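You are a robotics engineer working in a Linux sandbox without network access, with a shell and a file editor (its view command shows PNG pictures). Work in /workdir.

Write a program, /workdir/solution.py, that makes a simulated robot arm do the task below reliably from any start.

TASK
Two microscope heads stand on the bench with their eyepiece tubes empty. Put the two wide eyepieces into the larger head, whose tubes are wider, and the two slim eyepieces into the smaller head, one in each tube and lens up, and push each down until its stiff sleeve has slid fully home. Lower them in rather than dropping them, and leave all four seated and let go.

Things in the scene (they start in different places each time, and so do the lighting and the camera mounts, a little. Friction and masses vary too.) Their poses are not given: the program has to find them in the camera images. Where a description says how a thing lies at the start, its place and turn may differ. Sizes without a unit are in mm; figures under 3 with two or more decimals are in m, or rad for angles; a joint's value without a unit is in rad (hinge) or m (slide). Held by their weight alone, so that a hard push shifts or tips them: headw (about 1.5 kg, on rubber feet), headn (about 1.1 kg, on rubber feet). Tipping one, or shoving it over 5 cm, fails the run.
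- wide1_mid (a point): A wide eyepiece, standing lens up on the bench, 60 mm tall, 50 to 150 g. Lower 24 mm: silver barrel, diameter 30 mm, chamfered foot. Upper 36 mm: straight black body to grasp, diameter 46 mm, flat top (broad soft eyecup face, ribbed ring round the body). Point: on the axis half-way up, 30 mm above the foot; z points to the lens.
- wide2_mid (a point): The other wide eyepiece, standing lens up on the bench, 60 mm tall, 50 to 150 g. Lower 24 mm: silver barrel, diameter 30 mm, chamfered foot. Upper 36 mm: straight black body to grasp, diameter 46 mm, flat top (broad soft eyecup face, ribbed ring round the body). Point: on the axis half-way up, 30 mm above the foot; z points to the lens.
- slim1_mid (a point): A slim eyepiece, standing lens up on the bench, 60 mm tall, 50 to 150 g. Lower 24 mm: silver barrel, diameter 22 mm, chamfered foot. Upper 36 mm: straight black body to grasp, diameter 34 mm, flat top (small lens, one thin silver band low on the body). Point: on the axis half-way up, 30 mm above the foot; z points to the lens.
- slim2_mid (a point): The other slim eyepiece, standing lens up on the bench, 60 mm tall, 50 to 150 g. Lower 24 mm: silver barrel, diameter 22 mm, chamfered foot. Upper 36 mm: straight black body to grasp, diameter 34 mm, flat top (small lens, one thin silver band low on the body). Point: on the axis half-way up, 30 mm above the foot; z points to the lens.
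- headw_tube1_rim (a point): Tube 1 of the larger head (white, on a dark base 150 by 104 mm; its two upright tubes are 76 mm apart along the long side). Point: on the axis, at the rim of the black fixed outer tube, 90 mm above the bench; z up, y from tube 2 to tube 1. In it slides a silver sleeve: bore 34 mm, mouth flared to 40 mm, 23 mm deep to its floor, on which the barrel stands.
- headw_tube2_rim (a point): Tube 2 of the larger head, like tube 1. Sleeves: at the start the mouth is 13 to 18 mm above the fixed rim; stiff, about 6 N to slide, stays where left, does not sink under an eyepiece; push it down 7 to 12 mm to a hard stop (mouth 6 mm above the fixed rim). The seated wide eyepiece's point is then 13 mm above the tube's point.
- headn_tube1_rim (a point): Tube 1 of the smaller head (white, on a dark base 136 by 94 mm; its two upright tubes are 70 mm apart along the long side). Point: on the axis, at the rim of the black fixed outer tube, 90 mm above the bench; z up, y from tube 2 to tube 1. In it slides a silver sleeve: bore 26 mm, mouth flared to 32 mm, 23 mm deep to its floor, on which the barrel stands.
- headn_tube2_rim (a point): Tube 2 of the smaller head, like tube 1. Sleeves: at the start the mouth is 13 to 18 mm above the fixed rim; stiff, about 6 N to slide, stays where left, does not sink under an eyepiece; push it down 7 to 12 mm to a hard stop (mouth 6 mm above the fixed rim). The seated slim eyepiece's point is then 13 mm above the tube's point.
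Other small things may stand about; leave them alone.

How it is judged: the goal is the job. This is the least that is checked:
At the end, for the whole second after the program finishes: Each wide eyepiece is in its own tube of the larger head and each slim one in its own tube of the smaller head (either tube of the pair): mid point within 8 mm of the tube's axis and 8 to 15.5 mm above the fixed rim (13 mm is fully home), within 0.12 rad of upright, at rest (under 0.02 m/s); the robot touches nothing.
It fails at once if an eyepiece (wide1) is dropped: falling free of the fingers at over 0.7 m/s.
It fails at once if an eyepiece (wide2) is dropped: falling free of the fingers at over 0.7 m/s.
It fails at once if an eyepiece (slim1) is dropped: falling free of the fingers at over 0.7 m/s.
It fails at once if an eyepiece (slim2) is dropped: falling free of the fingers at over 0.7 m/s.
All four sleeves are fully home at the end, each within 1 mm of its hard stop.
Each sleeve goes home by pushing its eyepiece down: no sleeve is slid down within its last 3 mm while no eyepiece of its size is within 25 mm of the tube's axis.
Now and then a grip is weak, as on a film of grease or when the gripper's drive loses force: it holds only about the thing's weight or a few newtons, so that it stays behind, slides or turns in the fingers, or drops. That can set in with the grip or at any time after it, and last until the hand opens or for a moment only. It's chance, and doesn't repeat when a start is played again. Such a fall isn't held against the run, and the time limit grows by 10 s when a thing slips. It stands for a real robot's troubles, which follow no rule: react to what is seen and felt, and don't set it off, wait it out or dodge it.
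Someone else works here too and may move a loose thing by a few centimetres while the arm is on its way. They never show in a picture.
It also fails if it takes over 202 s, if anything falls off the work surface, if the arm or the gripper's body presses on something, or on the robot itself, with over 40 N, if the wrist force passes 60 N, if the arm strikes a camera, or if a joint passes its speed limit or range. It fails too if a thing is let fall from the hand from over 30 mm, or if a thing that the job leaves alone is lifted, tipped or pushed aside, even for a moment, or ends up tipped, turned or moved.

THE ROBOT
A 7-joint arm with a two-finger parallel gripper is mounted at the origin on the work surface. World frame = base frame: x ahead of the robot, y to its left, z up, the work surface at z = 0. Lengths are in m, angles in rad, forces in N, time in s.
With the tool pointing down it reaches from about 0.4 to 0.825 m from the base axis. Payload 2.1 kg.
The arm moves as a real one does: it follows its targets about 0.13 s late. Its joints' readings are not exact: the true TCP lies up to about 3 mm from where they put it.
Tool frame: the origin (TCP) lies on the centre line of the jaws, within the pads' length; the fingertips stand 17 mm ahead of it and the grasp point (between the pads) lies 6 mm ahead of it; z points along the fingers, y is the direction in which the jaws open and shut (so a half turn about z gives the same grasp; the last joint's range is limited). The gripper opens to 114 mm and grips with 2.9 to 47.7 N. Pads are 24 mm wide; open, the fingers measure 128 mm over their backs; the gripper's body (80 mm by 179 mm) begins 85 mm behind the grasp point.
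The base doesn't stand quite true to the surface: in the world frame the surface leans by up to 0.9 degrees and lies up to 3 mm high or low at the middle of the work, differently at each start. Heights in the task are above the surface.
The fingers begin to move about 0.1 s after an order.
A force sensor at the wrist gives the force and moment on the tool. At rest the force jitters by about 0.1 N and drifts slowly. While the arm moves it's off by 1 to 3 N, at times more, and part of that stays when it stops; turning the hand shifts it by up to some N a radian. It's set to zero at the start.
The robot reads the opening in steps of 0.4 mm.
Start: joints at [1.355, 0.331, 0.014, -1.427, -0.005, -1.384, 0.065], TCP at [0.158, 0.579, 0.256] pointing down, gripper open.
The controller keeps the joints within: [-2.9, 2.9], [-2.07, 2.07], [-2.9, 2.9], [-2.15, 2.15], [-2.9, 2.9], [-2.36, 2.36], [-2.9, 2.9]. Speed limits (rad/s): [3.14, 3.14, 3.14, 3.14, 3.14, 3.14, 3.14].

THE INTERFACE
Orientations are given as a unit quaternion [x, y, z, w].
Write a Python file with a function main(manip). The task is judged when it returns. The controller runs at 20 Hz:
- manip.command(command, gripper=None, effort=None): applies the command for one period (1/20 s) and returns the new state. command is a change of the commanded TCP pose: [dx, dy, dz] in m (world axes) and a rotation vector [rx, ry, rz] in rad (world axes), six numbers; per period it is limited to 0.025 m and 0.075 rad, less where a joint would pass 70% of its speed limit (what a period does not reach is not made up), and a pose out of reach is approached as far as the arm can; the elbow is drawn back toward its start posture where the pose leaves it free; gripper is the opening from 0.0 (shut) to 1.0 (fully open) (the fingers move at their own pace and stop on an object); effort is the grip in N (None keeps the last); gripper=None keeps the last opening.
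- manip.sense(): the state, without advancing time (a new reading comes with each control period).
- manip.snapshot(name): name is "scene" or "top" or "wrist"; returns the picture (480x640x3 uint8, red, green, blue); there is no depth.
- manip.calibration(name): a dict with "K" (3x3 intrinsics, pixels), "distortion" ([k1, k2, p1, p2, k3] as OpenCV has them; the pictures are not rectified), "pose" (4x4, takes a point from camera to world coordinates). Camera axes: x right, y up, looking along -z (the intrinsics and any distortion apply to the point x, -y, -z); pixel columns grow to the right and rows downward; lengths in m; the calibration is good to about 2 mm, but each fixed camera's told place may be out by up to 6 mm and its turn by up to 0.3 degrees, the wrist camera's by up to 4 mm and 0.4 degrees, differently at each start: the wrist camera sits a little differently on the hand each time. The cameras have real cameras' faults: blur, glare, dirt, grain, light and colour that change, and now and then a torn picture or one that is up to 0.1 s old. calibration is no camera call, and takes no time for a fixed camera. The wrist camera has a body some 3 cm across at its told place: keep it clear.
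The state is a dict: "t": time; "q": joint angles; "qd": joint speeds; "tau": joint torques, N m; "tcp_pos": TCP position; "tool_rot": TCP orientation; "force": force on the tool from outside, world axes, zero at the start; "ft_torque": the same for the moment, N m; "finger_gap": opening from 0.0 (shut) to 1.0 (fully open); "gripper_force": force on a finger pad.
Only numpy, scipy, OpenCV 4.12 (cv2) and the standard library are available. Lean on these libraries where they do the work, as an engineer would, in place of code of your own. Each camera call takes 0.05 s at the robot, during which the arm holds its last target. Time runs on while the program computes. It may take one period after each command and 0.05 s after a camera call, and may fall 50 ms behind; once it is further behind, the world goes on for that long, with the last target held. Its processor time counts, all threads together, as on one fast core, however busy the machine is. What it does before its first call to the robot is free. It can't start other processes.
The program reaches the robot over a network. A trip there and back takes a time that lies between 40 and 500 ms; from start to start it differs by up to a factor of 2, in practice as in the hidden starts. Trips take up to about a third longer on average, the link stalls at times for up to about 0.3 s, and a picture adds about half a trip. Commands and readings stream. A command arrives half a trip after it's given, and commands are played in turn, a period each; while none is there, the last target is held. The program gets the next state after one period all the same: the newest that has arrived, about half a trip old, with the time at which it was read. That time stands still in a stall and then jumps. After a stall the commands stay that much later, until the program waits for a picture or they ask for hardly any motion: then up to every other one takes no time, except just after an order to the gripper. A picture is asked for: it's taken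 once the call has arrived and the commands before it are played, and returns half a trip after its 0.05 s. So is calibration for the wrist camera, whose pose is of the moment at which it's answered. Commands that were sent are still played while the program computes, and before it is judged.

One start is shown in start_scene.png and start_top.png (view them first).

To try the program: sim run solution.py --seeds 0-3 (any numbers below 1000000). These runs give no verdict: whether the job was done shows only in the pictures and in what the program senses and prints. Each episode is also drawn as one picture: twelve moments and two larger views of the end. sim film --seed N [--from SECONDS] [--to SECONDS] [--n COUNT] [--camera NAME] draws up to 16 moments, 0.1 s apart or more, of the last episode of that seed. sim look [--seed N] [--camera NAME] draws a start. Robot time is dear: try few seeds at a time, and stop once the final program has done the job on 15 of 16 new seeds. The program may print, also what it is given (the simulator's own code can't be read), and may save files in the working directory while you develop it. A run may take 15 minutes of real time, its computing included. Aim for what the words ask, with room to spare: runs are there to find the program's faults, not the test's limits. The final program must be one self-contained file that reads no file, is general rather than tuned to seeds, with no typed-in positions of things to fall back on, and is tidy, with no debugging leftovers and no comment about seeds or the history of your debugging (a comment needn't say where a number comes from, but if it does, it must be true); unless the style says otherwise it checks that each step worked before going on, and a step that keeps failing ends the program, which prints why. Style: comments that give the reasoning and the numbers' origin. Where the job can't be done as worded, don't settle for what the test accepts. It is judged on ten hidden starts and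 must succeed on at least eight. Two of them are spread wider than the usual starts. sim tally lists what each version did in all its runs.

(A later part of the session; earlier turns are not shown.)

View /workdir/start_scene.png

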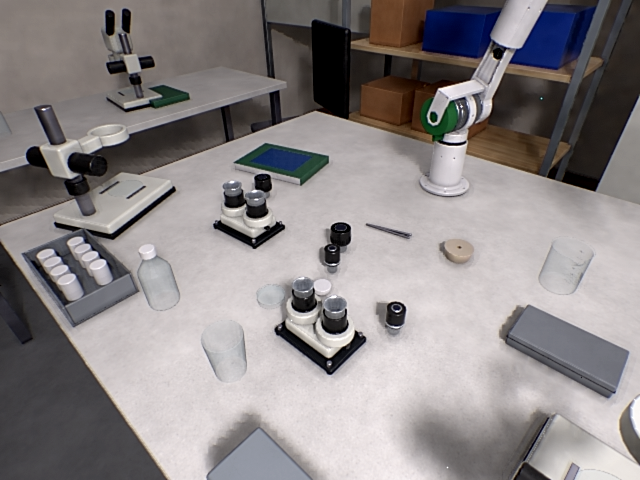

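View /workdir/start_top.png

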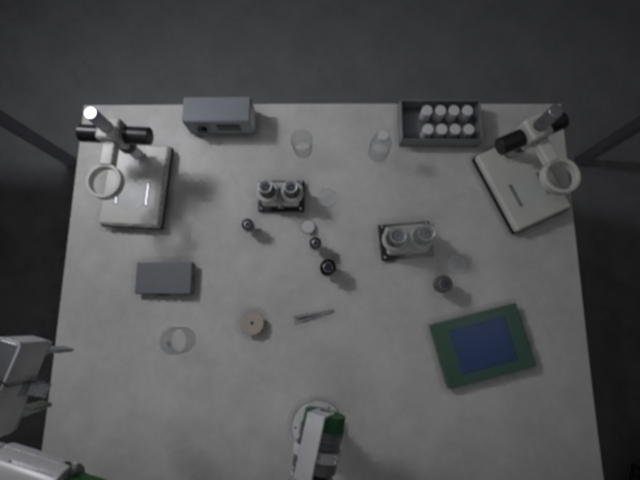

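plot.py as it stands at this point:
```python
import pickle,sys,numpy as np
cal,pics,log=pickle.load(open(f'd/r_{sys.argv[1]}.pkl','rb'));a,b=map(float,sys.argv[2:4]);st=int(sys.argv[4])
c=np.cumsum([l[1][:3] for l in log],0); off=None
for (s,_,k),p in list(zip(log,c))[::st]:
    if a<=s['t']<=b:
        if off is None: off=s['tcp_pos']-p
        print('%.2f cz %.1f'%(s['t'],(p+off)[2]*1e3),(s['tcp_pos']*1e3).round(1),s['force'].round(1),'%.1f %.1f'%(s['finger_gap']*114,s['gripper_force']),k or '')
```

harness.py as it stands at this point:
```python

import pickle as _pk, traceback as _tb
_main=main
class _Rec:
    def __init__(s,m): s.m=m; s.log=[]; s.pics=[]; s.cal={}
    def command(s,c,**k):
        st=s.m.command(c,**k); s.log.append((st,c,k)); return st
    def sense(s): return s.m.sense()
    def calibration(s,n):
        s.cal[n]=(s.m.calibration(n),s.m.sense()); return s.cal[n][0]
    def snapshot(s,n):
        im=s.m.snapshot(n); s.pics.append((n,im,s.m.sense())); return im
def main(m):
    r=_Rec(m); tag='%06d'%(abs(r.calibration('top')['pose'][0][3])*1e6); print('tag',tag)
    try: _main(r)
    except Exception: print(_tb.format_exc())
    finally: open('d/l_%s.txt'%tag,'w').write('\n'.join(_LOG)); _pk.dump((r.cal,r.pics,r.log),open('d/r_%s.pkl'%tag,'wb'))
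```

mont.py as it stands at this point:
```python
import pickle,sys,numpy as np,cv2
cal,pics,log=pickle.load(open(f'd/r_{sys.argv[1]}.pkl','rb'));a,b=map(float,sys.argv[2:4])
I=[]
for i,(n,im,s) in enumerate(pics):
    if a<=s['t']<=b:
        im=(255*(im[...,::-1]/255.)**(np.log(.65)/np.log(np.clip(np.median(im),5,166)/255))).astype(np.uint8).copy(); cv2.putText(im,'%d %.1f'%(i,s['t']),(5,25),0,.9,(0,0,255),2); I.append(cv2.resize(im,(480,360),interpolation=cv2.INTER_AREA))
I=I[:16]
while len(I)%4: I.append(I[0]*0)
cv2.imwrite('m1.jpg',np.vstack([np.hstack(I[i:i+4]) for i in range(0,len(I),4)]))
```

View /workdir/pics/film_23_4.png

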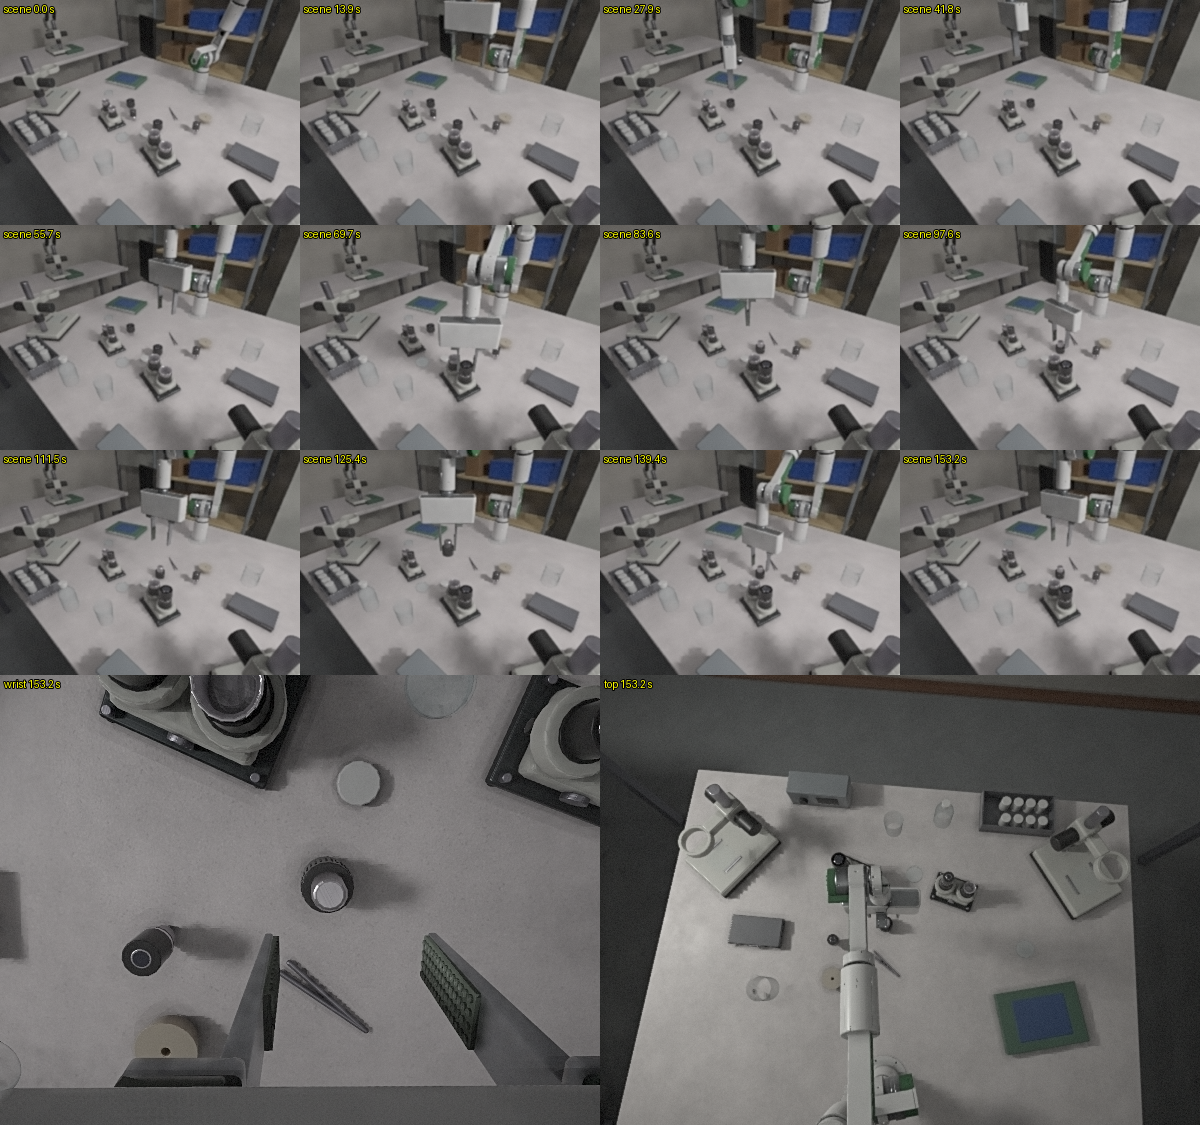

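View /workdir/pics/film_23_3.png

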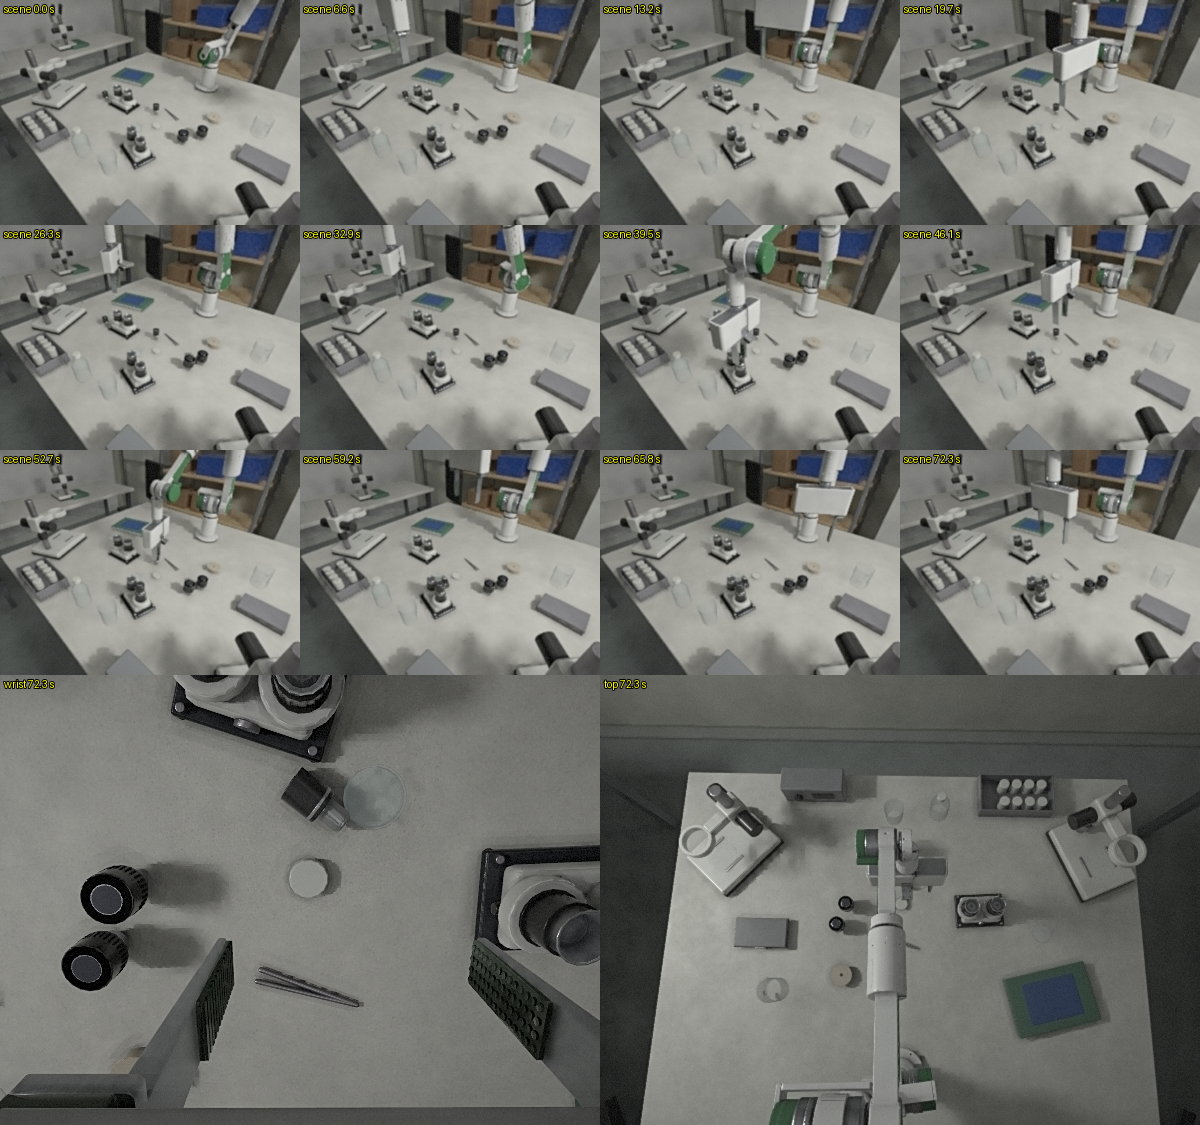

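```bash
cd /workdir; sed -i 's/s.pics.append((n,im,s.m.sense()))/s.pics.append((n,im,s.m.sense()))/; s/_pk.dump((r.cal,r.pics,r.log)/_pk.dump((r.cal,[(n,np.uint8(i.mean(2,keepdims=True)+.5),s) for n,i,s in r.pics],r.log)/' harness.py; sed -i 's/im\[...,::-1\]/np.broadcast_to(im,(480,640,3))[...,::-1]/' mont.py
cat src/*.py harness.py > t.py; sim run t.py --seeds 10-17 > o1.txt; cat > summ.sh <<'E'
grep -e ^seed -e peaks -e tag -e ' At ' -e Stopped -e 'All four' -e blocked -e None -e Error $1 | grep -v drawn | sed 's/peaks (.*limit)://'
E
sh summ.sh o1.txt; grep -h '    head' o1.txt | awk '{printf "%.2f ",$3}'; echo; grep push o1.txt | awk '{printf "%s/%s ",$(NF-1),$NF}'; echo; grep ' pick' o1.txt | awk '{printf "%s ",$NF}'; echo; grep '  z' o1.txt | awk '{printf "%s/%s ",$2,$3}'; echo; grep -e ' cal' -e '\[(0' o1.txt | sed 's/array([^)]*)//g'
cat > weak.py <<'E'
import pickle,sys,re
for t in re.findall(r'tag (\d+)',open(sys.argv[1]).read()):
    L=pickle.load(open(f'd/r_{t}.pkl','rb'))[2]; out=[];prev=None;t0=0
    for s,_,k in L:
        g=s['gripper_force']; st='-' if g<.3 else 'F' if g>38.5 else 'w'
        if st!=prev:
            if prev=='w' and s['t']-tw>.11: out.append('weak %.1fN at %.1f (+%.1f) for %.1f->%s'%(gl,tw,tw-t0,s['t']-tw,st))
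            if prev=='-': t0=s['t']
            tw=s['t']
        prev=st;gl=g
    print(t,out)
E
python3 weak.py o1.txt
```

```text
seed 10: ran (108.09 s, 2.97 s of it while the program computed)
   {'wrist_N': 28.39, 'joint_speed': 0.69}
    tag 301918
    All four eyepieces are seated.
seed 11: ran (104.47 s, 3.08 s of it while the program computed)
   {'wrist_N': 26.01, 'joint_speed': 0.52}
    tag 252153
    All four eyepieces are seated.
seed 12: ran (102.8 s, 3.11 s of it while the program computed)
   {'wrist_N': 24.62, 'joint_speed': 0.6}
    tag 259937
    All four eyepieces are seated.
seed 13: ran (117.64 s, 8.24 s of it while the program computed)
   {'wrist_N': 22.4, 'joint_speed': 0.5}; upsets: ['wide1 was moved 32 mm at 34.0 s']
    tag 297517
    All four eyepieces are seated.
seed 14: ran (104.69 s, 3.22 s of it while the program computed)
   {'wrist_N': 22.45, 'joint_speed': 0.65}
    tag 275069
    All four eyepieces are seated.
seed 15: ran (109.04 s, 3.12 s of it while the program computed)
   {'wrist_N': 28.14, 'joint_speed': 0.51}
    tag 256523
    All four eyepieces are seated.
seed 16: ran (108.97 s, 3.06 s of it while the program computed)
   {'wrist_N': 26.55, 'joint_speed': 0.55}; upsets: ['wide1 was moved 20 mm at 43.1 s']
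    tag 266167
    All four eyepieces are seated.
seed 17: ran (149.52 s, 3.08 s of it while the program computed)
   {'wrist_N': 25.12, 'joint_speed': 0.51}
    tag 286372
    At 57 s: a wide sleeve does not reach its stop.
    All four eyepieces are seated.
0.80 0.79 0.76 0.83 0.84 0.84 0.53 0.80 0.83 0.84 0.84 0.80 0.78 0.71 0.69 0.85 0.83 0.86 
0.657/40.02 0.7568/40.01 -2.11/39.99 -2.635/40 -2.676/39.98 -2.912/39.97 0.7925/39.99 -2.306/39.98 0.1957/39.95 -3.691/39.99 -0.4428/39.97 -0.7588/39.92 -1.087/40.02 -2.45/40.05 0.367/39.97 2.521/40 0.6953/40 -0.6031/39.99 2.898/40 4.322/39.98 -0.3931/39.99 -0.001708/40 -0.7484/39.9 -2.813/40 -2.695/40.01 4.849/40 -0.5191/40.01 -1.7/40 9.608/39.93 10.34/40.01 11.04/40 11.46/40.01 12.23/40 8.206/40.05 -0.09935/40.05 2.344/39.98 -0.2113/39.93 
0.02788 0.05975 0.064 0.066 0.064 0.08531 0.064 0.1071 0.02995 0.05556 0.03168 0.064 0.03004 0.07902 0.02444 0.1721 0.02908 0.04643 0.07231 0.07509 0.03259 0.02126 0.03169 0.064 0.06069 0.016 0.064 0.066 0.04127 0.05465 0.064 0.1017 0.106 
0.0595/1.015 0.06012/1.42 0.0584/1.345 0.0592/1.632 0.05321/0.5608 0.05595/0.4884 0.05227/0.5989 0.05106/0.482 0.06169/1.351 0.05958/1.294 0.06208/1.434 0.06511/1.372 0.06176/0.5499 0.06139/0.4017 0.06152/0.5429 0.06349/0.3657 0.06006/1.453 0.06062/1.425 0.05812/0.9155 0.06318/1.286 0.05907/1.337 0.06186/1.357 0.05886/1.53 0.05471/1.551 0.06005/0.7519 0.06651/0.5951 0.0634/1.109 0.06103/1.115 0.06503/0.1307 0.06698/0.1786 0.06234/0.2256 0.06057/0.1862 0.06284/0.476 
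    wide [(0.86, ), (0.82, ), (0.46, ), (0.42, )]
    slim [(0.88, ), (0.85, )]
    cal 20.93 [1.9086 4.2397]
    wide [(0.84, ), (0.83, ), (0.44, ), (0.4, )]
    slim [(0.86, ), (0.85, )]
    cal 19.88 [ 3.3691 -0.9893]
    wide [(0.8, ), (0.62, ), (0.49, ), (0.46, )]
    slim [(0.9, ), (0.84, )]
    cal 20.54 [-1.5434  1.8002]
    wide [(0.85, ), (0.83, ), (0.49, ), (0.46, )]
    slim [(0.89, ), (0.89, ), (0.55, )]
    wide [(0.85, ), (0.84, ), (0.49, ), (0.46, )]
    slim [(0.89, ), (0.89, )]
    cal 36.68 [-1.1028 -1.7935]
    wide [(0.85, ), (0.8, ), (0.45, ), (0.44, )]
    slim [(0.87, ), (0.82, )]
    cal 20.66 [1.4083 0.5562]
    wide [(0.85, ), (0.82, ), (0.42, )]
    slim [(0.83, ), (0.8, )]
    cal 21.86 [0.5212 5.0122]
    wide [(0.87, ), (0.82, ), (0.45, ), (0.41, )]
    slim [(0.88, ), (0.81, )]
    cal 20.9 [1.9893 1.4527]
    wide [(0.82, ), (0.78, ), (0.46, ), (0.46, )]
    slim [(0.86, ), (0.86, )]
    cal 21.04 [-2.8482  0.8532]
301918 []
252153 []
259937 []
297517 []
275069 []
256523 []
266167 ['weak 1.7N at 71.7 (+0.2) for 0.4->-']
286372 ['weak 3.1N at 27.9 (+0.2) for 0.4->-']
```

```bash
cd /workdir; sed -n '/^cal/,$p' d/l_286372.txt | head -90 | cut -c1-100; python3 plot.py 286372 33 39 5; python3 mont.py 286372 23 66; cp m1.jpg m2.jpg; python3 mont.py 297517 0 30; grep head d/l_297517.txt
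```

View /workdir/m2.jpg

View /workdir/m1.jpg

```text
cal 21.04 [-2.8482  0.8532]
     eyepiece_score 0.7788 [0.5005 0.2791 0.06  ] 13.1 1
     eyepiece_score 0.7905 [0.5005 0.2794 0.06  ] 13.1 1
pick 23.32 wide [0.5005 0.2794 0.06  ] -1.059 0.04127
     lens_score 0.7816 [0.4988 0.2805 0.06  ] 13.41 1
     lens_score 0.7481 [0.4989 0.2807 0.06  ] 13.42 1
  z 0.06503 0.1307 13.08
     tube_score 0.5951 [0.657  0.1959 0.1055] 21.4 0.7031
     tube_score 0.5996 [0.6575 0.1975 0.1055] 20.72 0.6875
     tube_score 0.6194 [0.6575 0.1976 0.1055] 20.71 0.7188
  tube 32.48 [0.6575 0.1976 0.1003] -1.102
     lens_score 0.6283 [0.6023 0.2585 0.2282] 13.13 0.8594
     held 0.007659 13.16
  top [ 0.0001 -0.0001  0.008 ]
  push 38.03 True [-6.6127 -0.9977 22.5442] miss 9.608 39.93
     lens_score 0.6935 [0.6574 0.1976 0.1376] 13.15 0.8594
     held 0.007891 13.16
  top [0.0001 0.     0.008 ]
  push 41.98 True [-7.2385 -0.9169 21.7192] miss 10.34 40.01
     lens_score 0.6789 [0.6579 0.1973 0.1387] 13.09 0.8594
     held 0.007266 13.15
  top [ 0.0004 -0.0001  0.008 ]
  push 45.94 True [-7.5815 -1.0752 23.7838] miss 11.04 40
     lens_score 0.6784 [0.6583 0.1969 0.1392] 13.03 0.875
     held 0.007011 13.11
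  top [ 0.0005 -0.0002  0.008 ]
  push 50.2 True [-7.034  -1.4191 20.7324] miss 11.46 40.01
     lens_score 0.673 [0.6583 0.1967 0.1398] 12.99 0.875
     held 0.006939 13.08
  top [ 0.0006 -0.0002  0.008 ]
  push 54.22 True [-6.3077 -1.1834 22.4263] miss 12.23 40
     lens_score 0.6877 [0.659  0.1962 0.1404] 12.92 0.875
     held 0.006865 13.02
  top [ 0.0007 -0.0001  0.008 ]
  setdown 0.00264 [-4.3449 -0.7619 22.1284]
     eyepiece_score 0.8017 [0.5002 0.2803 0.06  ] 13.12 1
     eyepiece_score 0.7975 [0.5006 0.2805 0.06  ] 13.13 1
pick 68.67 wide [0.5006 0.2805 0.06  ] 0.5116 0.05465
     lens_score 0.3501 [0.4985 0.2782 0.06  ] 13.25 0.875
     lens_score 0.4042 [0.4987 0.2782 0.06  ] 13.25 0.9062
  z 0.06698 0.1786 12.78
     tube_score 0.7581 [0.6568 0.1966 0.1003] 21.31 1
     tube_score 0.753 [0.6564 0.1974 0.1003] 21.33 0.9844
     tube_score 0.7483 [0.6564 0.1976 0.1003] 21.35 0.9531
  tube 76.73 [0.6564 0.1976 0.1035] 0.8155
     lens_score 0.5018 [0.6215 0.1242 0.228 ] 12.86 0.875
     held 0.007624 12.9
  top [-0.0003  0.0004  0.008 ]
  push 82.63 True [-3.4031  0.0582 21.0035] miss 8.206 40.05
     lens_score 0.4963 [0.6571 0.1971 0.1396] 12.86 0.8594
     held 0.007771 12.88
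  top [-0.0003  0.0003  0.008 ]
     lens_score 0.6506 [0.6572 0.1969 0.1396] 12.9 1
  seated 85.24 [ 0.756  -0.6997  0.    ]
     eyepiece_score 0.6867 [ 0.4733 -0.109   0.06  ] 13 1
     eyepiece_score 0.7326 [ 0.4728 -0.1068  0.06  ] 12.98 0.9844
     eyepiece_score 0.6808 [ 0.4734 -0.1065  0.06  ] 13 1
pick 88.42 wide [ 0.4734 -0.1065  0.06  ] -0.2271 0.064
     lens_score 0.6269 [ 0.4722 -0.1068  0.06  ] 12.92 1
     lens_score 0.5541 [ 0.4724 -0.1068  0.06  ] 12.96 0.9844
  z 0.06234 0.2256 12.81
     tube_score 0.6858 [0.6638 0.2731 0.1055] 21.62 0.9531
     tube_score 0.6931 [0.6638 0.2731 0.1055] 21.67 0.9844
  tube 96.78 [0.6638 0.2732 0.1128] 0.919
     lens_score 0.4659 [0.6378 0.2013 0.2282] 12.94 0.8438
     held 0.007602 12.97
  top [-0.0003  0.0003  0.008 ]
  push 103.3 True [-3.6531 -0.2934 20.2294] miss -0.09935 40.05
     lens_score 0.3694 [0.6656 0.2731 0.1405] 12.86 0.7656
     held 0.007894 12.87
  top [-0.0003  0.0002  0.008 ]
     lens_score 0.653 [0.6654 0.2724 0.1405] 12.96 1
  seated 105.9 [ 1.5847 -0.8383  0.    ]
     eyepiece_score 0.8623 [ 0.4373 -0.2622  0.06  ] 7.874 1
     eyepiece_score 0.8299 [ 0.4385 -0.2617  0.06  ] 7.907 1
     eyepiece_score 0.8332 [ 0.4385 -0.2617  0.06  ] 7.903 1
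pick 109.6 slim [ 0.4385 -0.2617  0.06  ] -0.5428 0.1017
     lens_score 0.7538 [ 0.438  -0.2617  0.06  ] 7.898 1
     lens_score 0.7997 [ 0.4383 -0.2618  0.06  ] 7.903 1
  z 0.06057 0.1862 7.88
     tube_score 0.7341 [ 0.6529 -0.1717  0.1055] 17.19 0.9219
     tube_score 0.7479 [ 0.6526 -0.1721  0.1055] 17.2 0.9531
  tube 117.4 [ 0.6526 -0.1721  0.1047] -0.9546
     lens_score 0.6945 [ 0.5912 -0.1221  0.2281] 7.898 0.8438
     held 0.007924 7.902
  top [0.0003 0.0003 0.008 ]
  push 124 True [-2.9072  1.5907 21.7706] miss 2.344 39.98
     lens_score 0.7558 [ 0.6536 -0.1729  0.135 ] 7.898 0.8438
     held 0.007993 7.899
  top [0.0003 0.0004 0.008 ]
33.12 cz 216.3 [621.3 237.4 216.3] [ 1.7  0.4 -0.8] 45.7 40.0 
33.38 cz 192.4 [656.3 194.6 210.1] [ 0.9 -2.8 -1.5] 45.7 40.0 
33.63 cz 168.6 [657.8 200.4 204.5] [-0.4 -0.5  0.6] 45.7 40.0 
33.88 cz 168.6 [657.7 199.7 167.5] [ 2.2  0.1 -1.7] 45.7 40.0 
34.13 cz 168.6 [657.9 198.7 162.7] [ 0.7 -0.8 -0.9] 45.7 40.0 
34.38 cz 168.6 [657.7 197.9 162. ] [ 0.3 -0.8 -1. ] 45.7 40.0 
34.63 cz 165.8 [657.6 197.7 161.5] [ 0.7 -0.6 -1. ] 45.7 40.0 
34.88 cz 162.3 [657.2 197.6 160.5] [ 0.4 -0.9 -0.7] 45.7 40.0 
35.13 cz 158.8 [657.4 197.8 158.3] [ 0.7 -0.7 -0.4] 45.7 40.0 
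35.38 cz 155.3 [657.5 197.8 155.2] [ 0.2 -0.  -0.9] 45.7 40.0 
35.63 cz 151.8 [657.1 197.6 150.8] [ 0.8 -0.9 -0.9] 45.7 40.0 
35.88 cz 148.3 [657.1 197.6 147.1] [ 0.3 -0.6 -0.8] 45.7 40.0 
36.13 cz 144.8 [657.1 197.6 143.5] [ 0.6 -0.8 -1.6] 45.7 40.0 
36.38 cz 142.1 [657.1 197.5 140.8] [-0.2 -0.6  2.5] 45.7 40.0 
36.63 cz 139.6 [657.2 197.6 138. ] [-1.6 -1.1  5. ] 45.7 40.0 
36.88 cz 137.1 [657.2 197.6 134.6] [-1.7 -1.3  4.7] 45.7 40.0 
37.12 cz 134.6 [657.2 197.6 132. ] [-1.3 -1.3  4.9] 45.7 40.0 
37.38 cz 132.1 [657.2 197.6 129.7] [-1.6 -1.3  6.7] 45.7 40.0 
37.63 cz 129.6 [657.3 197.6 129.6] [-3.3 -1.5 13.3] 45.7 39.9 
37.88 cz 129.6 [657.3 197.5 129.4] [-5.5 -1.8 19.5] 45.7 39.9 
38.12 cz 133.4 [657.4 197.5 129.4] [-6.3 -1.9 21.9] 45.7 39.9 
38.77 cz 137.2 [657.3 197.6 129.6] [-0.9 -0.6  9.5] 45.7 40.0 {'gripper': 0.543859649122807, 'effort': 40.0}
head wide 0.5319758 [array([0.687 , 0.206 , 0.1055]), array([0.663 , 0.134 , 0.1055])]
head slim 0.7993718 [array([0.662 , 0.138 , 0.1055]), array([0.689 , 0.203 , 0.1055])]
head wide 0.82600284 [array([ 0.713 , -0.014 ,  0.1055]), array([ 0.698 , -0.089 ,  0.1055])]
head slim 0.835479 [array([0.662 , 0.138 , 0.1055]), array([0.689 , 0.203 , 0.1055])]
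```

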